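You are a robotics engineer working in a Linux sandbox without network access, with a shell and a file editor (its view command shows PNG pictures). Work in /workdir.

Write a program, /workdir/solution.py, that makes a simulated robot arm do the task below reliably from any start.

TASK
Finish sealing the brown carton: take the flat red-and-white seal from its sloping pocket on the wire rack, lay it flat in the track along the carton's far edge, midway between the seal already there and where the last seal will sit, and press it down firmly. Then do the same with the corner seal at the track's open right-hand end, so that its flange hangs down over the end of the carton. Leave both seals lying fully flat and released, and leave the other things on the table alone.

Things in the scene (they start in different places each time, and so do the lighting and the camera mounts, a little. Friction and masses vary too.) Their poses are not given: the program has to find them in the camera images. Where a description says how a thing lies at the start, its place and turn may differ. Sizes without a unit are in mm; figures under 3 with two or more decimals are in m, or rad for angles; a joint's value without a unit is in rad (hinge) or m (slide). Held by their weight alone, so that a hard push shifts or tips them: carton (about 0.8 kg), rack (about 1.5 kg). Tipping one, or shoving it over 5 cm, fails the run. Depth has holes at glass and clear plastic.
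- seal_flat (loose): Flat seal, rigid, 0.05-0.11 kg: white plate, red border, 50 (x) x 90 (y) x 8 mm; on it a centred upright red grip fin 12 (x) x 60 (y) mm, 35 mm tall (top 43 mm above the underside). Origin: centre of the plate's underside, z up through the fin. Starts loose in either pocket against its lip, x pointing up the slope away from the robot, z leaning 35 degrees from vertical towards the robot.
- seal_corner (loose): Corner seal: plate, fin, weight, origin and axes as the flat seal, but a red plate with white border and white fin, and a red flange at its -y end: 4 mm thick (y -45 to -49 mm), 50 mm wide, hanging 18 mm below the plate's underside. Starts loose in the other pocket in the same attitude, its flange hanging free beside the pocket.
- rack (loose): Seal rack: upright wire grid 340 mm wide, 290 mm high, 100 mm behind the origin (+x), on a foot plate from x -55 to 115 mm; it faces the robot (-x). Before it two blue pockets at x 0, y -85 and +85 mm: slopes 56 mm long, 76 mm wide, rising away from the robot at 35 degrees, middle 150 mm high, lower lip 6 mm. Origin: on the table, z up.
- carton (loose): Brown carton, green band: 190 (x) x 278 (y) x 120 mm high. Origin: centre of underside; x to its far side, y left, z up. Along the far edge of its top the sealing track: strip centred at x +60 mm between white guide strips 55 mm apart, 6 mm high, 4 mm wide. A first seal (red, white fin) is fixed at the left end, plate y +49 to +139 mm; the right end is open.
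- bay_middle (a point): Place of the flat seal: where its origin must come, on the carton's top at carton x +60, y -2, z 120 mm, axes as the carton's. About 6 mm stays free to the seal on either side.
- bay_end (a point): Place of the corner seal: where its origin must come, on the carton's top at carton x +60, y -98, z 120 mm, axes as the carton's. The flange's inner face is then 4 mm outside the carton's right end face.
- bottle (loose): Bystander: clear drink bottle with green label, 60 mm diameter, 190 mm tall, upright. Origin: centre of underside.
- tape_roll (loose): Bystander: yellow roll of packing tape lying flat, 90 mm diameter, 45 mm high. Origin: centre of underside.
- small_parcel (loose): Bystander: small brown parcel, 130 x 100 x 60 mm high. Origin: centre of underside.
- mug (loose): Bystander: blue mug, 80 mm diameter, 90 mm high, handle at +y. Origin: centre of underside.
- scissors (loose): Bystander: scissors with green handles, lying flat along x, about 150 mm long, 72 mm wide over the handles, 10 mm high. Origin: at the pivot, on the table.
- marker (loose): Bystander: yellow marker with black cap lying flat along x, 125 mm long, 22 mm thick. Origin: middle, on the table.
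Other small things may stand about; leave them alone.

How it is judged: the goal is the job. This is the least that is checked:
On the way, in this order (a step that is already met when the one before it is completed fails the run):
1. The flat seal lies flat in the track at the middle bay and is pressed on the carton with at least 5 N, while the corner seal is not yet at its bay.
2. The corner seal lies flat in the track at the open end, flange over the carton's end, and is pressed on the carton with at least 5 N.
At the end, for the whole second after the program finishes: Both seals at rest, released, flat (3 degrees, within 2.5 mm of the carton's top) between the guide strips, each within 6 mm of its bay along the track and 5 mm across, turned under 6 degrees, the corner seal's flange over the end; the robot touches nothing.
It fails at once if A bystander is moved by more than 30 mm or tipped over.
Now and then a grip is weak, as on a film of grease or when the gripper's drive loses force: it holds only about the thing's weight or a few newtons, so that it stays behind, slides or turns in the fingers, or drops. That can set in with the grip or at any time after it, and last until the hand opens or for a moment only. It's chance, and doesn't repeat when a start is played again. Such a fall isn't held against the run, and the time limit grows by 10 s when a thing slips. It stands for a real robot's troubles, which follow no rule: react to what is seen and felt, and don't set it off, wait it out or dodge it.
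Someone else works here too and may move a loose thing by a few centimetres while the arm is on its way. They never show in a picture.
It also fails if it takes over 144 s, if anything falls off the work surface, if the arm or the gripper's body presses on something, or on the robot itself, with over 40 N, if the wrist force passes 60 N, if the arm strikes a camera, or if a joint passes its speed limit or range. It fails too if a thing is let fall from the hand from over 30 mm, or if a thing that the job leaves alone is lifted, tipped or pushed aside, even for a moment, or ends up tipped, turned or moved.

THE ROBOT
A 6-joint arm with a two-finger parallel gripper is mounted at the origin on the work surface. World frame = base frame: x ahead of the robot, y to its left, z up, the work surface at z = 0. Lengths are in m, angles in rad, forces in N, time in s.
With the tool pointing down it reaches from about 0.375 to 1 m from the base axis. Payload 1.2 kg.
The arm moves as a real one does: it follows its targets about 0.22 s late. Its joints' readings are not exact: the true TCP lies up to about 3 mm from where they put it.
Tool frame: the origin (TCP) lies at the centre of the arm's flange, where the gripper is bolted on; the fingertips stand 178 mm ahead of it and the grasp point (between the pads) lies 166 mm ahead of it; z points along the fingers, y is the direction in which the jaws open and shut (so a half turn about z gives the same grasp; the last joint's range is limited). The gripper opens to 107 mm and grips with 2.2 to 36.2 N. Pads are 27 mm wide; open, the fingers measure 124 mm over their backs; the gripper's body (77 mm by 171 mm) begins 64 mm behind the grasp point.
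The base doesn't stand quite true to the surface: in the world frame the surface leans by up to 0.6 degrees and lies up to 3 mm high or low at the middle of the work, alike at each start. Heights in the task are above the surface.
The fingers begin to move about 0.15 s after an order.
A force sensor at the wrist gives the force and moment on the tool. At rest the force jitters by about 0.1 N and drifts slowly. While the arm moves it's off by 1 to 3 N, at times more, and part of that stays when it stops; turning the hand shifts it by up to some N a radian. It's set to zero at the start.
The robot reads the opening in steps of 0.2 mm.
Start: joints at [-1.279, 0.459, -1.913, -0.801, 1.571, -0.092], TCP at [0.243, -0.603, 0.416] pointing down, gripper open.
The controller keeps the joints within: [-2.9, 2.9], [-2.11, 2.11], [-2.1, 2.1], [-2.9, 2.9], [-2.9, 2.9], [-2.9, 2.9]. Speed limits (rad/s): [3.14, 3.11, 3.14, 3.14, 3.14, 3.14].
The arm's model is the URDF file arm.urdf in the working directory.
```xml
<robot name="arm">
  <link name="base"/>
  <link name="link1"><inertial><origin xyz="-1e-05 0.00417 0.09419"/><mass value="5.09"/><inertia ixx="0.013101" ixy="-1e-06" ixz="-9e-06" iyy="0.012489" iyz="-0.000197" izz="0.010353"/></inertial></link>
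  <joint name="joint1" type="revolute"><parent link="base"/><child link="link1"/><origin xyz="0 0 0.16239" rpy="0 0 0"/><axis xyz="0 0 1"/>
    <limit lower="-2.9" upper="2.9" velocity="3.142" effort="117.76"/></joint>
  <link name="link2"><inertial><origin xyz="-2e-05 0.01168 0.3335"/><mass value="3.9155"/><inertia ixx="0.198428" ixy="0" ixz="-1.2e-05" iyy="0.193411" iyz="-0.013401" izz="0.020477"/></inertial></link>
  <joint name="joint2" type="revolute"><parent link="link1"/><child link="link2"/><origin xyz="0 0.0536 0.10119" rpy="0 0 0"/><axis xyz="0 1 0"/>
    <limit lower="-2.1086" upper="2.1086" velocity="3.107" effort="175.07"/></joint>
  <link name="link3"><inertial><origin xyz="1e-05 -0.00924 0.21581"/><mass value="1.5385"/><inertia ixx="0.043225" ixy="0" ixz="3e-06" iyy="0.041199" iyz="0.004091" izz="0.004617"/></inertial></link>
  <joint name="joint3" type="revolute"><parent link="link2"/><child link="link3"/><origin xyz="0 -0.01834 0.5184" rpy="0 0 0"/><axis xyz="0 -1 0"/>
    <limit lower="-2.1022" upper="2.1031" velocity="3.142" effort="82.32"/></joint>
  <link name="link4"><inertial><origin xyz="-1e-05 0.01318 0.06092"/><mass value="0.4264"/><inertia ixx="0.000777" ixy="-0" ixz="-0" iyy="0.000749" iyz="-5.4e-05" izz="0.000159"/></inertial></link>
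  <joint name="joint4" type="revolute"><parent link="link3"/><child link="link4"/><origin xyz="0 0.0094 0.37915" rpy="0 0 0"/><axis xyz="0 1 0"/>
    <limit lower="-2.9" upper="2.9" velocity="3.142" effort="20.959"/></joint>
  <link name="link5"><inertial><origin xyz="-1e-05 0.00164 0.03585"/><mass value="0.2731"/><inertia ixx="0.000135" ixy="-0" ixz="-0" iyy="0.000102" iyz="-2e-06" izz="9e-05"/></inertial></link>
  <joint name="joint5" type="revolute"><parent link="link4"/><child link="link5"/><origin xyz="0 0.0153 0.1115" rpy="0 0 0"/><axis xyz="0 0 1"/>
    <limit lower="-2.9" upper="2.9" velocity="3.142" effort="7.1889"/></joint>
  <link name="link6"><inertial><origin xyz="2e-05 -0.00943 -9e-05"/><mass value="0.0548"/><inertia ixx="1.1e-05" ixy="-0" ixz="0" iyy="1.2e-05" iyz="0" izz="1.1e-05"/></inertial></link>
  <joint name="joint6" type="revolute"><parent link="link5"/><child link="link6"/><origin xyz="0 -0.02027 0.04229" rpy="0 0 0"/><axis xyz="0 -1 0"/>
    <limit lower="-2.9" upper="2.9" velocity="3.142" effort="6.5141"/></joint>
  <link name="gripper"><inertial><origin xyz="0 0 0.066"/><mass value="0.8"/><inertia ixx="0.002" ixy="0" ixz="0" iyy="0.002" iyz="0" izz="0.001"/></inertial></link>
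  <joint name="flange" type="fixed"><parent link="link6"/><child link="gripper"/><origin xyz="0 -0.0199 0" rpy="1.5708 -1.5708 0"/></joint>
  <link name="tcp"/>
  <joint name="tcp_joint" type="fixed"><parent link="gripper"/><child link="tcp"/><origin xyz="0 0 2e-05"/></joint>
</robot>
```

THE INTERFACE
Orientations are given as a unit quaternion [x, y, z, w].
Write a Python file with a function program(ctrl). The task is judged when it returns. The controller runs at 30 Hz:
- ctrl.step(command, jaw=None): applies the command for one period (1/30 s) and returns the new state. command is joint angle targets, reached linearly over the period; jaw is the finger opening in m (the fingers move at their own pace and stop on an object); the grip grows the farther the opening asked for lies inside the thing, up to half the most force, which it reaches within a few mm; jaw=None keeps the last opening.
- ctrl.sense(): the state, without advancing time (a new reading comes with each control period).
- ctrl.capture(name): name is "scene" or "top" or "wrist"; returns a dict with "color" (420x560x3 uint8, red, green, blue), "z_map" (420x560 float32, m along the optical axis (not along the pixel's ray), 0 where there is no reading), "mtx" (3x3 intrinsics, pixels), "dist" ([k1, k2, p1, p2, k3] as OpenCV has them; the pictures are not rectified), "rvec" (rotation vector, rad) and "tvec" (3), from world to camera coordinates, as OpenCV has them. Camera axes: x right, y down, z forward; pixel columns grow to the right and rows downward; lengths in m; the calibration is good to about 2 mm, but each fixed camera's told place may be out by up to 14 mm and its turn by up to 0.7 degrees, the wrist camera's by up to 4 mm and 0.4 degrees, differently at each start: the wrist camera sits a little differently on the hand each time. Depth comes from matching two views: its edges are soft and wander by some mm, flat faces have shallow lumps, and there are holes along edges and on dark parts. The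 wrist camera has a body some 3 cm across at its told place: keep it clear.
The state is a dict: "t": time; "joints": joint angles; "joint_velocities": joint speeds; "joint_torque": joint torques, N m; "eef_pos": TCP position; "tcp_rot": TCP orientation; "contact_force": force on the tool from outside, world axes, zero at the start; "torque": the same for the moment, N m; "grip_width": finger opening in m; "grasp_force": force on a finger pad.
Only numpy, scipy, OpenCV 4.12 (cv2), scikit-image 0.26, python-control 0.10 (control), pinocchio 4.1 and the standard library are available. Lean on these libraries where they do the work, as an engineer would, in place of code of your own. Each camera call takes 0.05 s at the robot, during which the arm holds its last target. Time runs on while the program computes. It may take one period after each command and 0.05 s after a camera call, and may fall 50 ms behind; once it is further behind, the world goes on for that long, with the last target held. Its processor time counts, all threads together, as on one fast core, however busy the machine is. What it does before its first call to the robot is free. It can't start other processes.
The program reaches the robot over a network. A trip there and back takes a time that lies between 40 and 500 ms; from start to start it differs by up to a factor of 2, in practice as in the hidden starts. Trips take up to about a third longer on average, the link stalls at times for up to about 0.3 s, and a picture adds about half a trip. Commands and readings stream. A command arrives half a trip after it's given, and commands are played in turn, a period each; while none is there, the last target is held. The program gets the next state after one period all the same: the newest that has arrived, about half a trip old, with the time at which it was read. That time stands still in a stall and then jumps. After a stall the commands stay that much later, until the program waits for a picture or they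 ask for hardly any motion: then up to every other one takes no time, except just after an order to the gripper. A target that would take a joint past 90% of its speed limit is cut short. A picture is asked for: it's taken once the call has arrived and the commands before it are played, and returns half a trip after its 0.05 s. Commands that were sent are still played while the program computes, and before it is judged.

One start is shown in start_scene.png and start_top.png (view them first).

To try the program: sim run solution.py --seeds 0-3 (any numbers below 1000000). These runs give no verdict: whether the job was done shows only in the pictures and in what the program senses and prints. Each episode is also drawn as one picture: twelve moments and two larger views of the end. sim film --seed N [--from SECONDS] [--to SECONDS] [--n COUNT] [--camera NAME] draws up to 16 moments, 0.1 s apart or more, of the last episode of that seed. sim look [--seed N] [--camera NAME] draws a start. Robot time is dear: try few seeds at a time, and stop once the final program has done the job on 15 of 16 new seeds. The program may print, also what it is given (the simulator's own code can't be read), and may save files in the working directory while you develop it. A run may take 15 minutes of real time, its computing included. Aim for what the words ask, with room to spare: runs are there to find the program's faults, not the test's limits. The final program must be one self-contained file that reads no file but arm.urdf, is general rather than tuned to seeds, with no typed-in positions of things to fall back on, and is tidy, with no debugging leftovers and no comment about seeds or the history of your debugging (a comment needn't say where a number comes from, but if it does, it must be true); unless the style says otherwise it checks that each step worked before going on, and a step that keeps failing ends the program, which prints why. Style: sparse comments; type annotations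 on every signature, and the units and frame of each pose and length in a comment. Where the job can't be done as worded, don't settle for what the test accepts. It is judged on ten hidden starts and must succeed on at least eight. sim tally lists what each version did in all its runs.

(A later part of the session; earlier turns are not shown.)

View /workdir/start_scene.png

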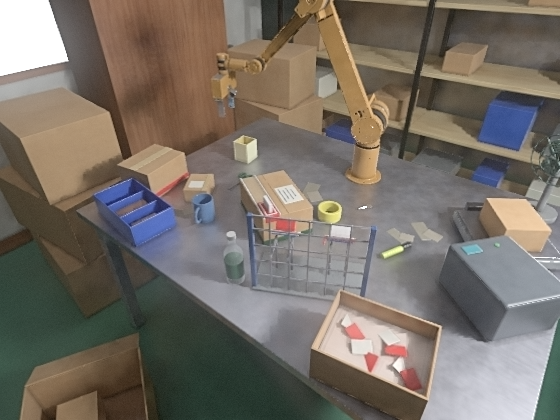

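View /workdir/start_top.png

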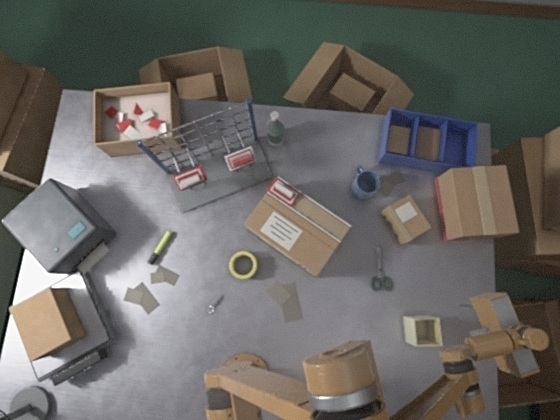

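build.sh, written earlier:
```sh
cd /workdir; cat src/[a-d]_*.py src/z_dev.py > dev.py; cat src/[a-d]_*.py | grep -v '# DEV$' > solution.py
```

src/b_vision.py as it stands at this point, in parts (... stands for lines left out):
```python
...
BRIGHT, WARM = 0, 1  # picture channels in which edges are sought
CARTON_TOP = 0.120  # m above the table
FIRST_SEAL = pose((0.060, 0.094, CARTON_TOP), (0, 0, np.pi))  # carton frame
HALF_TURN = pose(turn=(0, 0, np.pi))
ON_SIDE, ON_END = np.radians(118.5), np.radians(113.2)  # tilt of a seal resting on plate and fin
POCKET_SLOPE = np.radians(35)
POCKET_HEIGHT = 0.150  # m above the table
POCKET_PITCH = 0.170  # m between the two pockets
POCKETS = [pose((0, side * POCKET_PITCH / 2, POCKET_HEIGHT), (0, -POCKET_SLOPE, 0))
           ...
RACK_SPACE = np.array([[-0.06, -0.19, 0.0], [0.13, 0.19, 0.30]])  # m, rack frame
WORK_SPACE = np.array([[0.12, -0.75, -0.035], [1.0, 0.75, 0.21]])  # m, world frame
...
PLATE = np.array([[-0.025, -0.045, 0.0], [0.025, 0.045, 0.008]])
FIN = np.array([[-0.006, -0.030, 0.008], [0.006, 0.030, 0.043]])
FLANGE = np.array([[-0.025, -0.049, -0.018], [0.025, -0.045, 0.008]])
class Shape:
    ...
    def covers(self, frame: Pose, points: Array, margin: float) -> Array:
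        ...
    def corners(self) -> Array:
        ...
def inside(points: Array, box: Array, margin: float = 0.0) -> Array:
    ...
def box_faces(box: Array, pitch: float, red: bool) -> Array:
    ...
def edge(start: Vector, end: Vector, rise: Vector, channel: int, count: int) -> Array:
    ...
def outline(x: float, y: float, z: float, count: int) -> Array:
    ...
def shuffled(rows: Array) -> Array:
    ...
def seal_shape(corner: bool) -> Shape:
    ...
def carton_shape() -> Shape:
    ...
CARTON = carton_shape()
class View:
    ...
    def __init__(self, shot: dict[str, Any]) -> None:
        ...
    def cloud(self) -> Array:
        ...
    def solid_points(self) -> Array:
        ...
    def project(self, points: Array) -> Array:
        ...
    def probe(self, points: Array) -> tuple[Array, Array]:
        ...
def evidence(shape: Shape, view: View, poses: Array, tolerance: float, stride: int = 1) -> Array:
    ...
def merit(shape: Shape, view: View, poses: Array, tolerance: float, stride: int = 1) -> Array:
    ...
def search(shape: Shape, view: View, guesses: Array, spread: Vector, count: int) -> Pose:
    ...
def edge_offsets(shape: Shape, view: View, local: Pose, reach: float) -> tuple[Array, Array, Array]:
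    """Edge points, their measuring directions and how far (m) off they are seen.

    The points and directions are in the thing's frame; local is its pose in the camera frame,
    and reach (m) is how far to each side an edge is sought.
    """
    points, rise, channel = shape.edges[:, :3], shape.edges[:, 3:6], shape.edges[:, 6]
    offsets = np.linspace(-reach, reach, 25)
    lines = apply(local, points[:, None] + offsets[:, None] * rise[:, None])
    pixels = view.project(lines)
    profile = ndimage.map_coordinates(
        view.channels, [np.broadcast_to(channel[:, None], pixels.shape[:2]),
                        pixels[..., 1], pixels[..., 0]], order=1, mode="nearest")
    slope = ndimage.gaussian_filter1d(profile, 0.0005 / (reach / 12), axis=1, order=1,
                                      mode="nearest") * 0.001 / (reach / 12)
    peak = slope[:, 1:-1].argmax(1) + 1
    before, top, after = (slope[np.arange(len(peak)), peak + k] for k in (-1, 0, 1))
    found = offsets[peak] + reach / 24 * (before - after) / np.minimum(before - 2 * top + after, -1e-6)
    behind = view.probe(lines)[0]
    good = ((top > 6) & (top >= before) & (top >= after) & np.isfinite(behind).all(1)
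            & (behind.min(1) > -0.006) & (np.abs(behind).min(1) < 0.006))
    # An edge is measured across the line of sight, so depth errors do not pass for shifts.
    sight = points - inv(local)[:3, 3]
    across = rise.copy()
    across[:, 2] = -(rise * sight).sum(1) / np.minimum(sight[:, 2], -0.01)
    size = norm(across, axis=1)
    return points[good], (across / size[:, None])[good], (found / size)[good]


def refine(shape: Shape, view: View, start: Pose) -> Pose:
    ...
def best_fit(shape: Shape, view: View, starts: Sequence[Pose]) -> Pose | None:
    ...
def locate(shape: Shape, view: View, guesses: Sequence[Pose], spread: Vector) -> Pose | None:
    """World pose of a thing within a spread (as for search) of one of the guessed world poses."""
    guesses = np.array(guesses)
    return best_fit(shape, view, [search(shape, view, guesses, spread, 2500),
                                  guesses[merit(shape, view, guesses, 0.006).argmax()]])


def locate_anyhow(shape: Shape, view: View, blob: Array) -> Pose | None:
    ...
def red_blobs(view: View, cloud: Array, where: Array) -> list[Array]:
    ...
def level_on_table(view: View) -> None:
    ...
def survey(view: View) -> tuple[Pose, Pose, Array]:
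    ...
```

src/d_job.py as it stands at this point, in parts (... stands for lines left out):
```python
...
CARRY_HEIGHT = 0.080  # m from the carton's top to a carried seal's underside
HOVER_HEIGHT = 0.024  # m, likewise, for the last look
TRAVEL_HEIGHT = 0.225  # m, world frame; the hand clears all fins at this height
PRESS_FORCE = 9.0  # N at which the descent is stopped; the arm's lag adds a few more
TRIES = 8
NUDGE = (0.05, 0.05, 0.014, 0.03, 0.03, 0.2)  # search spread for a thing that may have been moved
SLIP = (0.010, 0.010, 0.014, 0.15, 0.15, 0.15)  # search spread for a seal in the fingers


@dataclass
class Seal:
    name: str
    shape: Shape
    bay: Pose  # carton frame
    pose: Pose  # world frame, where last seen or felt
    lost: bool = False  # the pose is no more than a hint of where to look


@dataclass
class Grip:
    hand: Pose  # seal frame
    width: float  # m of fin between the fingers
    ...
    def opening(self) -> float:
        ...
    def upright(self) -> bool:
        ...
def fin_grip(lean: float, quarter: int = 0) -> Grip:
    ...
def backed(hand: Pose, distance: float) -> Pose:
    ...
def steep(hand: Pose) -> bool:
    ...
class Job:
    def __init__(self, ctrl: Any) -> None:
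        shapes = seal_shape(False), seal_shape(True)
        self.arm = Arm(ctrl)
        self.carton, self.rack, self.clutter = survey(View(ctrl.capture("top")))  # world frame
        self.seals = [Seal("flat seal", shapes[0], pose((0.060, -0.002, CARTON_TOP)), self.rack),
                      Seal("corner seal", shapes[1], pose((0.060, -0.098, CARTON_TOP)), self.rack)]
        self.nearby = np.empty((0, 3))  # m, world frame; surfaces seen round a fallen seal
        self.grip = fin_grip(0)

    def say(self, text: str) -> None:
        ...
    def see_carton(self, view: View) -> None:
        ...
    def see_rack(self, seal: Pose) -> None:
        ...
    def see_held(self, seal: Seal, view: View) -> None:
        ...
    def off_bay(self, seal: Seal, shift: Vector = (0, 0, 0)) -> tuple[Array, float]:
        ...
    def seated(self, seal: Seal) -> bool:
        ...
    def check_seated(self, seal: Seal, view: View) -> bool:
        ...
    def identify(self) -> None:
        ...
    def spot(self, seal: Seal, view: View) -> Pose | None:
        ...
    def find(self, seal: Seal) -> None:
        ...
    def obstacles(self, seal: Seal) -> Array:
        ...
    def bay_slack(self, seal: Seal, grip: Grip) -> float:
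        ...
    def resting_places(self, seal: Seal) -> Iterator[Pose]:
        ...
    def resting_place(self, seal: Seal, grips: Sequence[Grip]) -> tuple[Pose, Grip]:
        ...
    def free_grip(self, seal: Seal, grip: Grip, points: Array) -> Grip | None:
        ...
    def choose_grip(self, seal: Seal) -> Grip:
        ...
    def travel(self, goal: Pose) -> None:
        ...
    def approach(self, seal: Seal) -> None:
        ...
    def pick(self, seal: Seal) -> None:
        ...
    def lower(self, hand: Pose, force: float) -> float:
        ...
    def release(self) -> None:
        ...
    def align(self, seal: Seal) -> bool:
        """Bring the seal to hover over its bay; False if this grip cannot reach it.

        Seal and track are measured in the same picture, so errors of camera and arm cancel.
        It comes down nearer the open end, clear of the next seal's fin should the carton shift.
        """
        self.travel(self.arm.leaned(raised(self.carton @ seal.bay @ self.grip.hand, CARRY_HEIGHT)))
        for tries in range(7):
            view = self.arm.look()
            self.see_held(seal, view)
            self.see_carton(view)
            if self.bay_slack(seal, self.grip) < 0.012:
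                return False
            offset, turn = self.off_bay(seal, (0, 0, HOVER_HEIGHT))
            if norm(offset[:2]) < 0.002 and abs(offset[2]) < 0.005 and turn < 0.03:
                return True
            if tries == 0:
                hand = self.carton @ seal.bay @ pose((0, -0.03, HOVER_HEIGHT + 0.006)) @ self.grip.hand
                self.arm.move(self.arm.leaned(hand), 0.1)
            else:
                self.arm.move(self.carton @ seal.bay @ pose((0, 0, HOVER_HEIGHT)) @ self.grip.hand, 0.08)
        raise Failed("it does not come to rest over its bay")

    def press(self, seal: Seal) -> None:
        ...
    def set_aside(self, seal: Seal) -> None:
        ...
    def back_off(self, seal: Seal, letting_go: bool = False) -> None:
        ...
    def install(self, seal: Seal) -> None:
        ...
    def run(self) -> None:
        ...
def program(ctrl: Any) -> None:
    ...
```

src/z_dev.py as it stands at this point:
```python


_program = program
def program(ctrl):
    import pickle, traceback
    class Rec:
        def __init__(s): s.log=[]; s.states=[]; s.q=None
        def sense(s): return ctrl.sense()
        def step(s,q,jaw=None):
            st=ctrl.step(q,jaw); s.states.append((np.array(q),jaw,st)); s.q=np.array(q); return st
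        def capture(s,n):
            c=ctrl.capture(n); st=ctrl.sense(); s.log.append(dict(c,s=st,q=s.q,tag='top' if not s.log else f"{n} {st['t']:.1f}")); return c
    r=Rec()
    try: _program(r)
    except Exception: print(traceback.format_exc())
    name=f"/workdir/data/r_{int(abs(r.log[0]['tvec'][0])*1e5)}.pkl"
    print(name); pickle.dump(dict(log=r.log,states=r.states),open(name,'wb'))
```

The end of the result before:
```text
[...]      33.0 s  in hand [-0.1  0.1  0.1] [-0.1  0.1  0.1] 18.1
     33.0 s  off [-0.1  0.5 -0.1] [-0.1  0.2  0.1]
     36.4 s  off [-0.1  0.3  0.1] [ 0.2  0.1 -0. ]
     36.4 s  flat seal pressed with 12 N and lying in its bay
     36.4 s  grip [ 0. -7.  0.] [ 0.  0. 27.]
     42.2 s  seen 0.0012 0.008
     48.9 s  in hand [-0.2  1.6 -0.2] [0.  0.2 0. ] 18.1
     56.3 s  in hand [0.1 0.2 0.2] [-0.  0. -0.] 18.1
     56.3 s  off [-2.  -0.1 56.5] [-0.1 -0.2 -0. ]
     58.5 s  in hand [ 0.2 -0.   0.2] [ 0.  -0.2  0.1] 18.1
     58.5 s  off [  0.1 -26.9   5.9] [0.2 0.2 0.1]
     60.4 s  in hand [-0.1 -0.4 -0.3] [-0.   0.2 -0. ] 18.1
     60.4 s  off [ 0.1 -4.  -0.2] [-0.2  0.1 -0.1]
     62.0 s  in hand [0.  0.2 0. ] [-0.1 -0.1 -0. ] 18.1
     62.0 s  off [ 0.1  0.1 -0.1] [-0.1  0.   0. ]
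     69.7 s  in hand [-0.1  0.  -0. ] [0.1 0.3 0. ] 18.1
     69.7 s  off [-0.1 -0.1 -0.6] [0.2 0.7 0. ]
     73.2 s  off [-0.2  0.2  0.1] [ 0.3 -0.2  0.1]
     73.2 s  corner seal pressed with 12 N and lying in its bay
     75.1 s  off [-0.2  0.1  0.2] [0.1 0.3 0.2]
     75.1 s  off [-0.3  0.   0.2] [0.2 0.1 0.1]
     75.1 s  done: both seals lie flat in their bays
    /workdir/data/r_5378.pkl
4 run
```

```bash
cd /workdir; python3 - <<'E'
def edit(f,*pairs):
    s=open(f).read()
    for a,b in pairs:
        assert s.count(a)==1,a
        s=s.replace(a,b)
    open(f,'w').write(s)
edit('src/b_vision.py',
('''    good = ((top > 6) & (top >= before) & (top >= after) & np.isfinite(behind).all(1)
''','''    sight = points - inv(local)[:3, 3]
    outlined = (channel != WARM) | ((sight * rise).sum(1) < -0.003)  # else brown lid meets brown wall
    good = ((top > 6) & (top >= before) & (top >= after) & outlined & np.isfinite(behind).all(1)
'''),
('''    sight = points - inv(local)[:3, 3]
    across''','''    across'''),
('''    return best_fit(shape, view, [search(shape, view, guesses, spread, 2500),
                                  guesses[merit(shape, view, guesses, 0.006).argmax()]])''',
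'''    likeliest = guesses[merit(shape, view, guesses, 0.006).argmax()]
    starts = [likeliest @ pose((0, along, 0)) for along in (0, -0.006, 0.006)]
    return best_fit(shape, view, starts + [search(shape, view, guesses, spread, 2500)])'''))
edit('src/d_job.py',
('''    bay: Pose  # carton frame
''','''    bay: Pose  # carton frame
    lead_in: float  # m along the carton's y from the bay to where it first comes down
'''),
("CARTON_TOP)), self.rack),","CARTON_TOP)), -0.030, self.rack),"),
("CARTON_TOP)), self.rack)]","CARTON_TOP)), -0.011, self.rack)]"),
("pose((0, -0.03, HOVER_HEIGHT + 0.006))","pose((0, seal.lead_in, HOVER_HEIGHT + 0.006))"))
edit('src/z_dev.py',
("def __init__(s): s.log=[]; s.states=[]; s.q=None","def __init__(s): s.log=[]; s.states=[]; s.q=None; s.cd=None; s.n=0; s.rng=np.random.default_rng()"),
("""            st=ctrl.step(q,jaw);""","""            if INJECT:
                if jaw is not None and jaw<.045 and jaw>.03 and s.n<INJECT and abs(ctrl.sense()['tcp_rot'][2])+abs(ctrl.sense()['tcp_rot'][3])>.2 and len(s.states)>getattr(s,'last',-999)+1100: s.cd=int(s.rng.uniform(3,6.5)*30); s.n+=1; s.last=len(s.states)
                elif s.cd is not None:
                    s.cd-=1
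                    if s.cd==0: jaw=.066; print('INJECT',ctrl.sense()['t'])
                    if s.cd==-9: jaw=.04; s.cd=None
            st=ctrl.step(q,jaw);"""),
("_program = program","INJECT = 0\n_program = program"))
E
echo "sed 's/^INJECT = 0/INJECT = 2/' dev.py > drop.py" >> build.sh; sed -i 's/Seal(.f.,sh\[0\],pose((.06,-.002,.12)),/&-.03,/; s/Seal(.c.,sh\[1\],pose((.06,-.098,.12)),/&-.011,/' t8.py; sh build.sh; sim run drop.py --seeds 14-17 > o.txt; grep -vE "locate.*True|seen 0.000|off |in hand" o.txt
```

```text
seed 14: ran (144.98 s, 2.61 s of it while the program computed)
  peaks (forces smoothed over 0.04 s; joint_speed as a share of its limit): {'wrist_N': 16.41, 'joint_speed': 0.5}
  printed:
      5.5 s  grip [ 0. -9.  0.] [ 0.  0. 27.]
      8.0 s  seen 0.0015 0.021
    INJECT 16.3667
     17.7 s  flat seal: it slipped out of the fingers
       locate 0 0 0 [0 0 0 0] False
     20.8 s  found at [ 0.378  0.27  -0.002] [-1.  0. -1.]
     20.8 s  grip [ 0. -9.  0.] [ 0.  0. 27.]
     55.7 s  flat seal pressed with 13 N and lying in its bay
     55.7 s  grip [ 0. -3.  0.] [ 0.  0. 26.]
    INJECT 72.2583
     73.5 s  corner seal: it slipped out of the fingers
       locate 221 8 0 [28 29 24 27] False
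     76.2 s  found at [ 0.43  -0.273  0.008] [-40.   1. -12.]
     76.2 s  grip [  0. -35.   0.] [-7.  0. 41.]
     80.5 s  seen 0.0022 0.012
       locate 44 155 0 [21 18 16  2] False
    108.7 s  corner seal: it did not stay in its bay
    112.3 s  found at [ 0.634 -0.281  0.117] [-21.   1.  -1.]
    112.3 s  grip [  0. -11.   0.] [ 0.  0. 28.]
    140.9 s  corner seal pressed with 13 N and lying in its bay
    143.1 s  done: both seals lie flat in their bays
    /workdir/data/r_9588.pkl
seed 15: stopped at 144.01 s: out of time (144.01 s, 3.07 s of it while the program computed)
  peaks (forces smoothed over 0.04 s; joint_speed as a share of its limit): {'wrist_N': 14.16, 'joint_speed': 0.51}
  printed:
    /workdir/drop.py:995: UserWarning: Gimbal lock detected. Setting third angle to zero since it is not possible to uniquely determine all angles.
      self.pick(seal)
      6.3 s  grip [ 0. -3.  0.] [ 0.  0. 26.]
      9.2 s  seen 0.0023 0.005
    INJECT 18.9167
     20.2 s  flat seal: it slipped out of the fingers
       locate 79 61 0 [0 0 0 5] False
     23.5 s  found at [ 0.506  0.195 -0.003] [-6. -0. -0.]
     23.5 s  grip [ 0. -3.  0.] [ 0.  0. 26.]
     26.8 s  seen 0.0040 0.006
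     55.6 s  flat seal pressed with 14 N and lying in its bay
     55.6 s  grip [ 0. -3.  0.] [ 0.  0. 26.]
    INJECT 67.55
     68.7 s  corner seal: it slipped out of the fingers
       locate 51 3 44 [0 0 1 0 0 1] False
       locate 62 86 62 [1 1 0 1 1 0] False
       locate 8 6 8 [0 4 3 0 7 2] False
     75.1 s  found at [0.518 0.115 0.023] [-65.  62. 179.]
     75.1 s  grip [180. -75. 180.] [-12.   0.  31.]
     80.3 s  seen 0.0062 0.014
     88.1 s  corner seal: setting it down to change the grip
    102.3 s  found at [ 0.456 -0.098  0.144] [-41.  61. 178.]
    102.3 s  grip [  0. -90.   0.] [-12.   0.  27.]
    107.7 s  seen 0.0070 0.014
    109.8 s  seen 0.0019 0.020
    116.0 s  corner seal: setting it down to change the grip
    128.4 s  found at [ 0.457 -0.097  0.144] [-41.  61. 178.]
    128.4 s  grip [  0. -90.   0.] [-12.   0.  27.]
    133.7 s  seen 0.0098 0.021
    135.7 s  seen 0.0025 0.008
    137.7 s  seen 0.0017 0.005
    143.7 s  corner seal: setting it down to change the grip
seed 16: stopped at 144.01 s: out of time (144.01 s, 11.47 s of it while the program computed)
  peaks (forces smoothed over 0.04 s; joint_speed as a share of its limit): {'wrist_N': 0.86, 'joint_speed': 0.5}
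  printed:
      5.6 s  grip [ 0. -3.  0.] [ 0.  0. 26.]
      8.4 s  seen 0.0017 0.016
    INJECT 16.3583
     17.7 s  flat seal: it slipped out of the fingers
       locate 0 0 0 [0 0 0 0] False
       locate 111 6 0 [0 4 7 0 4 7] False
       locate 53 13 0 [0 0 0 0 0 0] False
       locate 46 9 0 [1 0 1 1 0 1] False
       locate 0 0 0 [0 0 0 0] False
       locate 29 3 0 [0 0 0 0 0 0] False
       locate 45 1 0 [0 0 0 0 0 0] False
       locate 36 8 1 [0 0 0 0 0 0] False
       locate 48 11 0 [0 1 0 0 1 0] False
       locate 117 21 0 [0 0 0 0 0 0] False
       locate 108 0 0 [0 0 0 0 0 0] False
       locate 184 4 0 [0 0 0 0 0 0] False
       locate 63 52 49 [0 0 0 0 0 0] False
       locate 145 20 0 [0 0 0 0 0 0] False
       locate 40 2 0 [0 0 0 0 0 0] False
       locate 23 3 0 [0 0 0 0 0 0] False
     38.4 s  flat seal: it is nowhere to be seen
       locate 0 0 0 [0 0 0 0] False
       locate 40 11 0 [0 1 0 0 1 0] False
       locate 25 36 16 [1 0 0 1 0 0] False
       locate 48 11 0 [0 0 0 0 0 0] False
       locate 121 28 0 [0 0 0 0 0 0] False
       locate 51 45 16 [0 0 0 0 0 0] False
       locate 169 7 0 [0 0 0 0 0 0] False
       locate 135 45 0 [0 0 0 0 0 0] False
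       locate 40 10 0 [0 0 0 0 0 0] False
     58.1 s  flat seal: it is nowhere to be seen
       locate 0 0 0 [0 0 0 0] False
       locate 22 31 3 [0 1 0 0 1 0] False
       locate 21 18 7 [0 0 0 0 0 0] False
       locate 99 32 0 [0 0 0 0 0 0] False
       locate 55 48 22 [0 0 0 0 0 0] False
       locate 171 10 0 [0 1 0 0 1 0] False
       locate 86 74 49 [0 0 0 0 0 0] False
       locate 41 11 0 [0 0 0 0 0 0] False
     77.2 s  flat seal: it is nowhere to be seen
       locate 42 11 1 [0 0 0 0 0 0] False
       locate 0 0 0 [0 0 0 0] False
       locate 38 12 0 [0 0 0 0 0 0] False
       locate 24 26 12 [0 0 0 0 0 0] False
       locate 132 21 0 [0 0 0 0 0 0] False
       locate 49 37 10 [0 0 0 0 0 0] False
       locate 174 7 0 [0 0 0 0 0 0] False
       locate 132 45 0 [0 0 0 0 0 0] False
     96.8 s  flat seal: it is nowhere to be seen
       locate 43 11 0 [0 0 0 0 0 0] False
       locate 0 0 0 [0 0 0 0] False
       locate 43 4 0 [0 0 0 0 0 0] False
       locate 12 5 5 [0 1 0 0 1 0] False
       locate 103 31 0 [0 0 0 0 0 0] False
       locate 43 24 9 [0 0 0 0 0 0] False
       locate 158 11 0 [0 0 0 0 0 0] False
       locate 146 3 0 [0 0 0 0 0 0] False
       locate 128 41 0 [0 0 0 0 0 0] False
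       locate 41 11 0 [0 0 0 0 0 0] False
    116.2 s  flat seal: it is nowhere to be seen
       locate 0 0 0 [0 0 0 0] False
       locate 38 13 0 [0 1 0 0 1 0] False
       locate 25 47 17 [1 0 0 1 0 0] False
       locate 130 14 0 [0 0 0 0 0 0] False
       locate 53 48 10 [0 0 0 0 0 0] False
       locate 156 12 0 [0 0 0 0 0 0] False
       locate 87 72 47 [0 0 0 0 0 0] False
    135.2 s  flat seal: it is nowhere to be seen
       locate 47 24 0 [0 0 0 0 0 0] False
       locate 0 0 0 [0 0 0 0] False
       locate 34 4 0 [0 3 0 0 3 0] False
       locate 33 37 16 [0 0 0 0 0 0] False
seed 17: ran (93.18 s, 3.39 s of it while the program computed)
  peaks (forces smoothed over 0.04 s; joint_speed as a share of its limit): {'wrist_N': 13.76, 'joint_speed': 0.5}
  printed:
      6.1 s  grip [ 0. -3.  0.] [ 0.  0. 26.]
      8.8 s  seen 0.0011 0.004
    INJECT 18.2333
     19.4 s  flat seal: it slipped out of the fingers
       locate 3 0 0 [0 0 0 0] False
       locate 57 126 0 [0 3 0 0 3 0] False
     22.7 s  found at [ 0.269  0.326 -0.002] [24.  1. -0.]
     22.7 s  grip [ 0. -3.  0.] [ 0.  0. 26.]
     27.2 s  seen 0.0030 0.012
     58.4 s  flat seal pressed with 14 N and lying in its bay
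     58.4 s  grip [ 0. -3.  0.] [ 0.  0. 26.]
    INJECT 72.525
     73.8 s  corner seal: it slipped out of the fingers
     77.2 s  found at [0.639 0.013 0.021] [-20.  62. 178.]
     77.2 s  corner seal: no grip leads to its bay or to a place for gripping it anew
     79.5 s  found at [0.639 0.013 0.021] [-19.  62. 177.]
     79.5 s  corner seal: no grip leads to its bay or to a place for gripping it anew
     81.8 s  found at [0.64  0.013 0.021] [-20.  62. 178.]
     81.8 s  corner seal: no grip leads to its bay or to a place for gripping it anew
     84.2 s  found at [0.641 0.012 0.022] [-20.  62. 176.]
     84.2 s  corner seal: no grip leads to its bay or to a place for gripping it anew
     86.4 s  found at [0.64  0.013 0.022] [-19.  62. 178.]
     86.4 s  corner seal: no grip leads to its bay or to a place for gripping it anew
     88.6 s  found at [0.64  0.012 0.022] [-19.  62. 178.]
     88.6 s  corner seal: no grip leads to its bay or to a place for gripping it anew
     91.1 s  found at [0.639 0.013 0.021] [-19.  61. 179.]
     91.1 s  corner seal: no grip leads to its bay or to a place for gripping it anew
    Stopped: the corner seal is not in its bay after 8 tries: no grip leads to its bay or to a place for gripping it anew
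    /workdir/data/r_6487.pkl
seed 14 drawn, picture: /workdir/pics/film_37_14.png
seed 15 drawn, picture: /workdir/pics/film_37_15.png
seed 16 drawn, picture: /workdir/pics/film_37_16.png
seed 17 drawn, picture: /workdir/pics/film_37_17.png
4 run
```

View /workdir/pics/film_37_16.png

```bash
cd /workdir; sim film --seed 15 --from 88 --to 102 --n 12 --camera wrist; sim film --seed 16 --from 16.5 --to 18 --n 12 --camera scene;  sim film --seed 14 --from 98 --to 109 --n 12 --camera wrist; grep -A200 "INJECT 72.2583" o.txt | grep -v "locate.*True" | head -32; grep -A200 "INJECT 67.55" o.txt | grep -v "locate.*True" | head -24
```

View /workdir/pics/film_37_17.png

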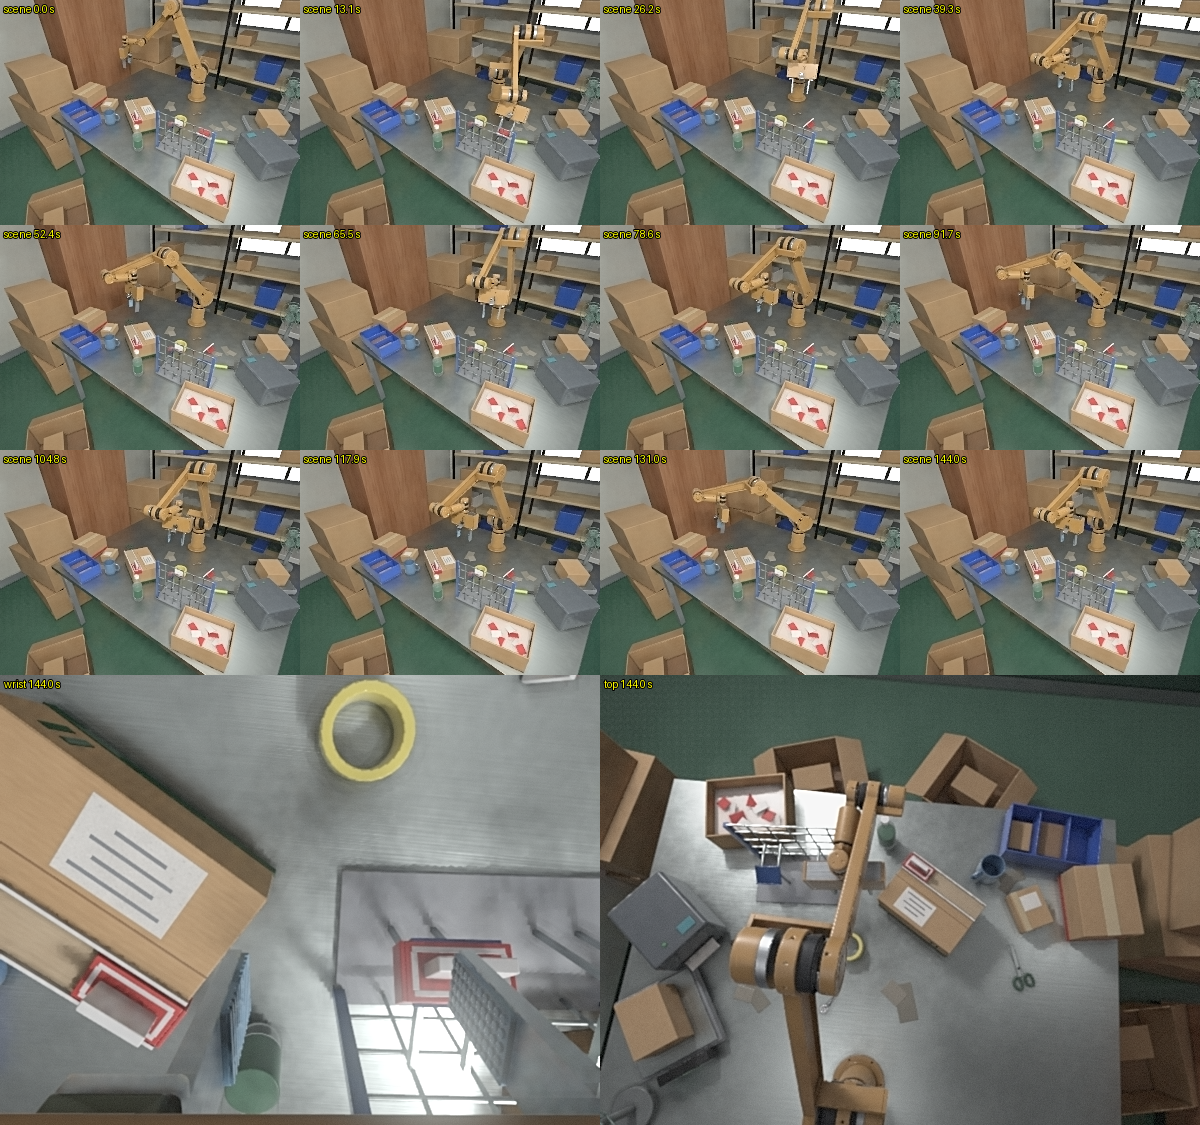

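```text
picture: /workdir/pics/part_1_15.png
picture: /workdir/pics/part_2_16.png
picture: /workdir/pics/part_3_14.png
    INJECT 72.2583
     73.5 s  corner seal: it slipped out of the fingers
       locate 221 8 0 [28 29 24 27] False
     76.2 s  found at [ 0.43  -0.273  0.008] [-40.   1. -12.]
     76.2 s  grip [  0. -35.   0.] [-7.  0. 41.]
     80.5 s  seen 0.0022 0.012
     82.5 s  seen 0.0003 0.004
     87.5 s  in hand [-0.1  0.8 -0.4] [-0.1  0.4 -0.1] 18.1
     92.5 s  in hand [-0.1  0.   0.5] [-0.1 -0.2  0.1] 18.1
     92.5 s  off [-0.7 -1.1 55.8] [-0.3  0.   0.3]
     94.8 s  in hand [0.2 0.1 0.1] [0.1 0.2 0.1] 18.1
     94.8 s  off [ -0.  -11.2   6.5] [-0.   0.2 -0.2]
     96.8 s  in hand [ 0.  -0.2 -0.4] [-0.1 -0.1 -0.1] 18.1
     96.8 s  off [ 0.4 -0.3 -0.6] [-0.   0.2 -0. ]
    105.0 s  in hand [-0.4  0.2  0. ] [0.2 0.4 0.1] 18.1
    105.0 s  off [ 0.3  0.2 -0.7] [0.3 0.5 0.3]
       locate 44 155 0 [21 18 16  2] False
    108.7 s  corner seal: it did not stay in its bay
    112.3 s  found at [ 0.634 -0.281  0.117] [-21.   1.  -1.]
    112.3 s  grip [  0. -11.   0.] [ 0.  0. 28.]
    114.8 s  seen 0.0008 0.002
    117.0 s  seen 0.0004 0.006
    122.0 s  in hand [ 0.1  0.9 -0.4] [-0.1 -0.2 -0.1] 18.1
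    124.7 s  in hand [-0.2 -0.1 -0. ] [0.2 0.  0.1] 18.1
    124.7 s  off [-0.9  8.3 56.2] [0.4 0.1 0.2]
    127.0 s  in hand [0.3 0.2 0.6] [-0.1 -0.1 -0. ] 18.1
    127.0 s  off [  0.4 -11.1   6.5] [-0.2  0.5 -0.2]
    128.9 s  in hand [-0.  -0.3 -0.3] [-0.   0.1 -0. ] 18.1
    128.9 s  off [-0.  -0.5 -0.1] [ 0.1 -0.1  0.1]
    137.0 s  in hand [-0.1  0.2  0. ] [ 0.   0.1 -0. ] 18.1
    137.0 s  off [-0.1 -0.1 -0.7] [-0.   0.6 -0.1]
    140.9 s  off [-0.2  0.4  0.4] [ 0.1 -0.1 -0.1]
    INJECT 67.55
     68.7 s  corner seal: it slipped out of the fingers
       locate 51 3 44 [0 0 1 0 0 1] False
       locate 62 86 62 [1 1 0 1 1 0] False
       locate 8 6 8 [0 4 3 0 7 2] False
     75.1 s  found at [0.518 0.115 0.023] [-65.  62. 179.]
     75.1 s  grip [180. -75. 180.] [-12.   0.  31.]
     80.3 s  seen 0.0062 0.014
     82.4 s  seen 0.0003 0.003
     87.3 s  in hand [ 0.6 -3.  -1. ] [ 1.4 -0.1  1. ] 18.0
     88.1 s  corner seal: setting it down to change the grip
     92.7 s  in hand [-0.2 -0.3 -0. ] [-0.   0.2 -0. ] 18.0
    102.3 s  found at [ 0.456 -0.098  0.144] [-41.  61. 178.]
    102.3 s  grip [  0. -90.   0.] [-12.   0.  27.]
    107.7 s  seen 0.0070 0.014
    109.8 s  seen 0.0019 0.020
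    115.0 s  in hand [ 0.8 -3.2 -1.1] [ 1.2 -0.4  1.1] 18.0
    116.0 s  corner seal: setting it down to change the grip
    117.7 s  in hand [-0.1  0.   0.3] [ 0.   0.2 -0. ] 18.0
    128.4 s  found at [ 0.457 -0.097  0.144] [-41.  61. 178.]
    128.4 s  grip [  0. -90.   0.] [-12.   0.  27.]
    133.7 s  seen 0.0098 0.021
    135.7 s  seen 0.0025 0.008
    137.7 s  seen 0.0017 0.005
```

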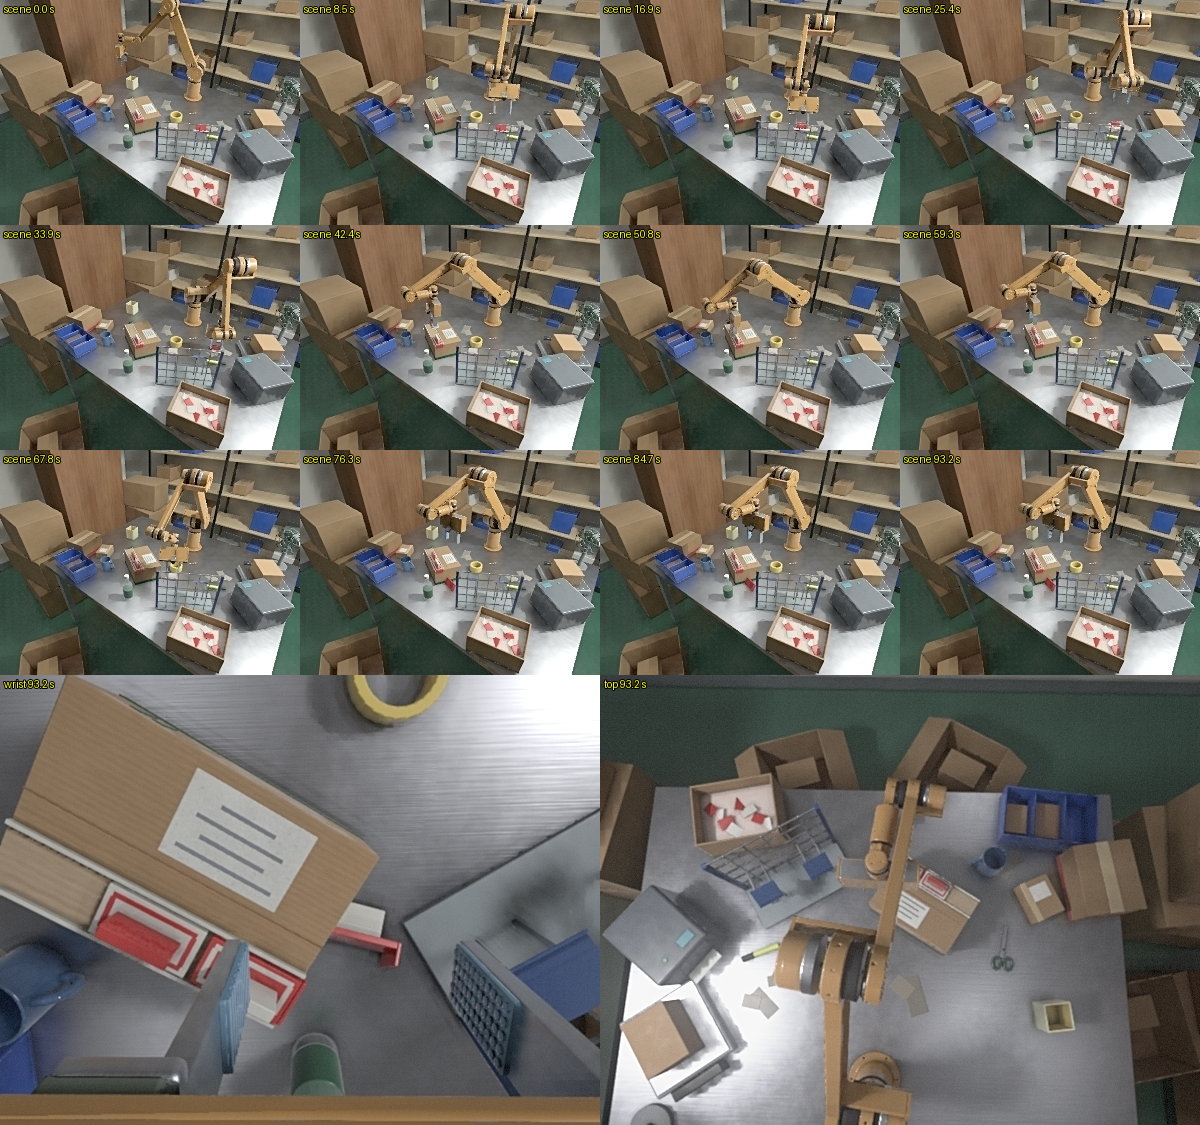

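View /workdir/pics/part_1_15.png

View /workdir/pics/part_2_16.png

View /workdir/pics/part_3_14.png

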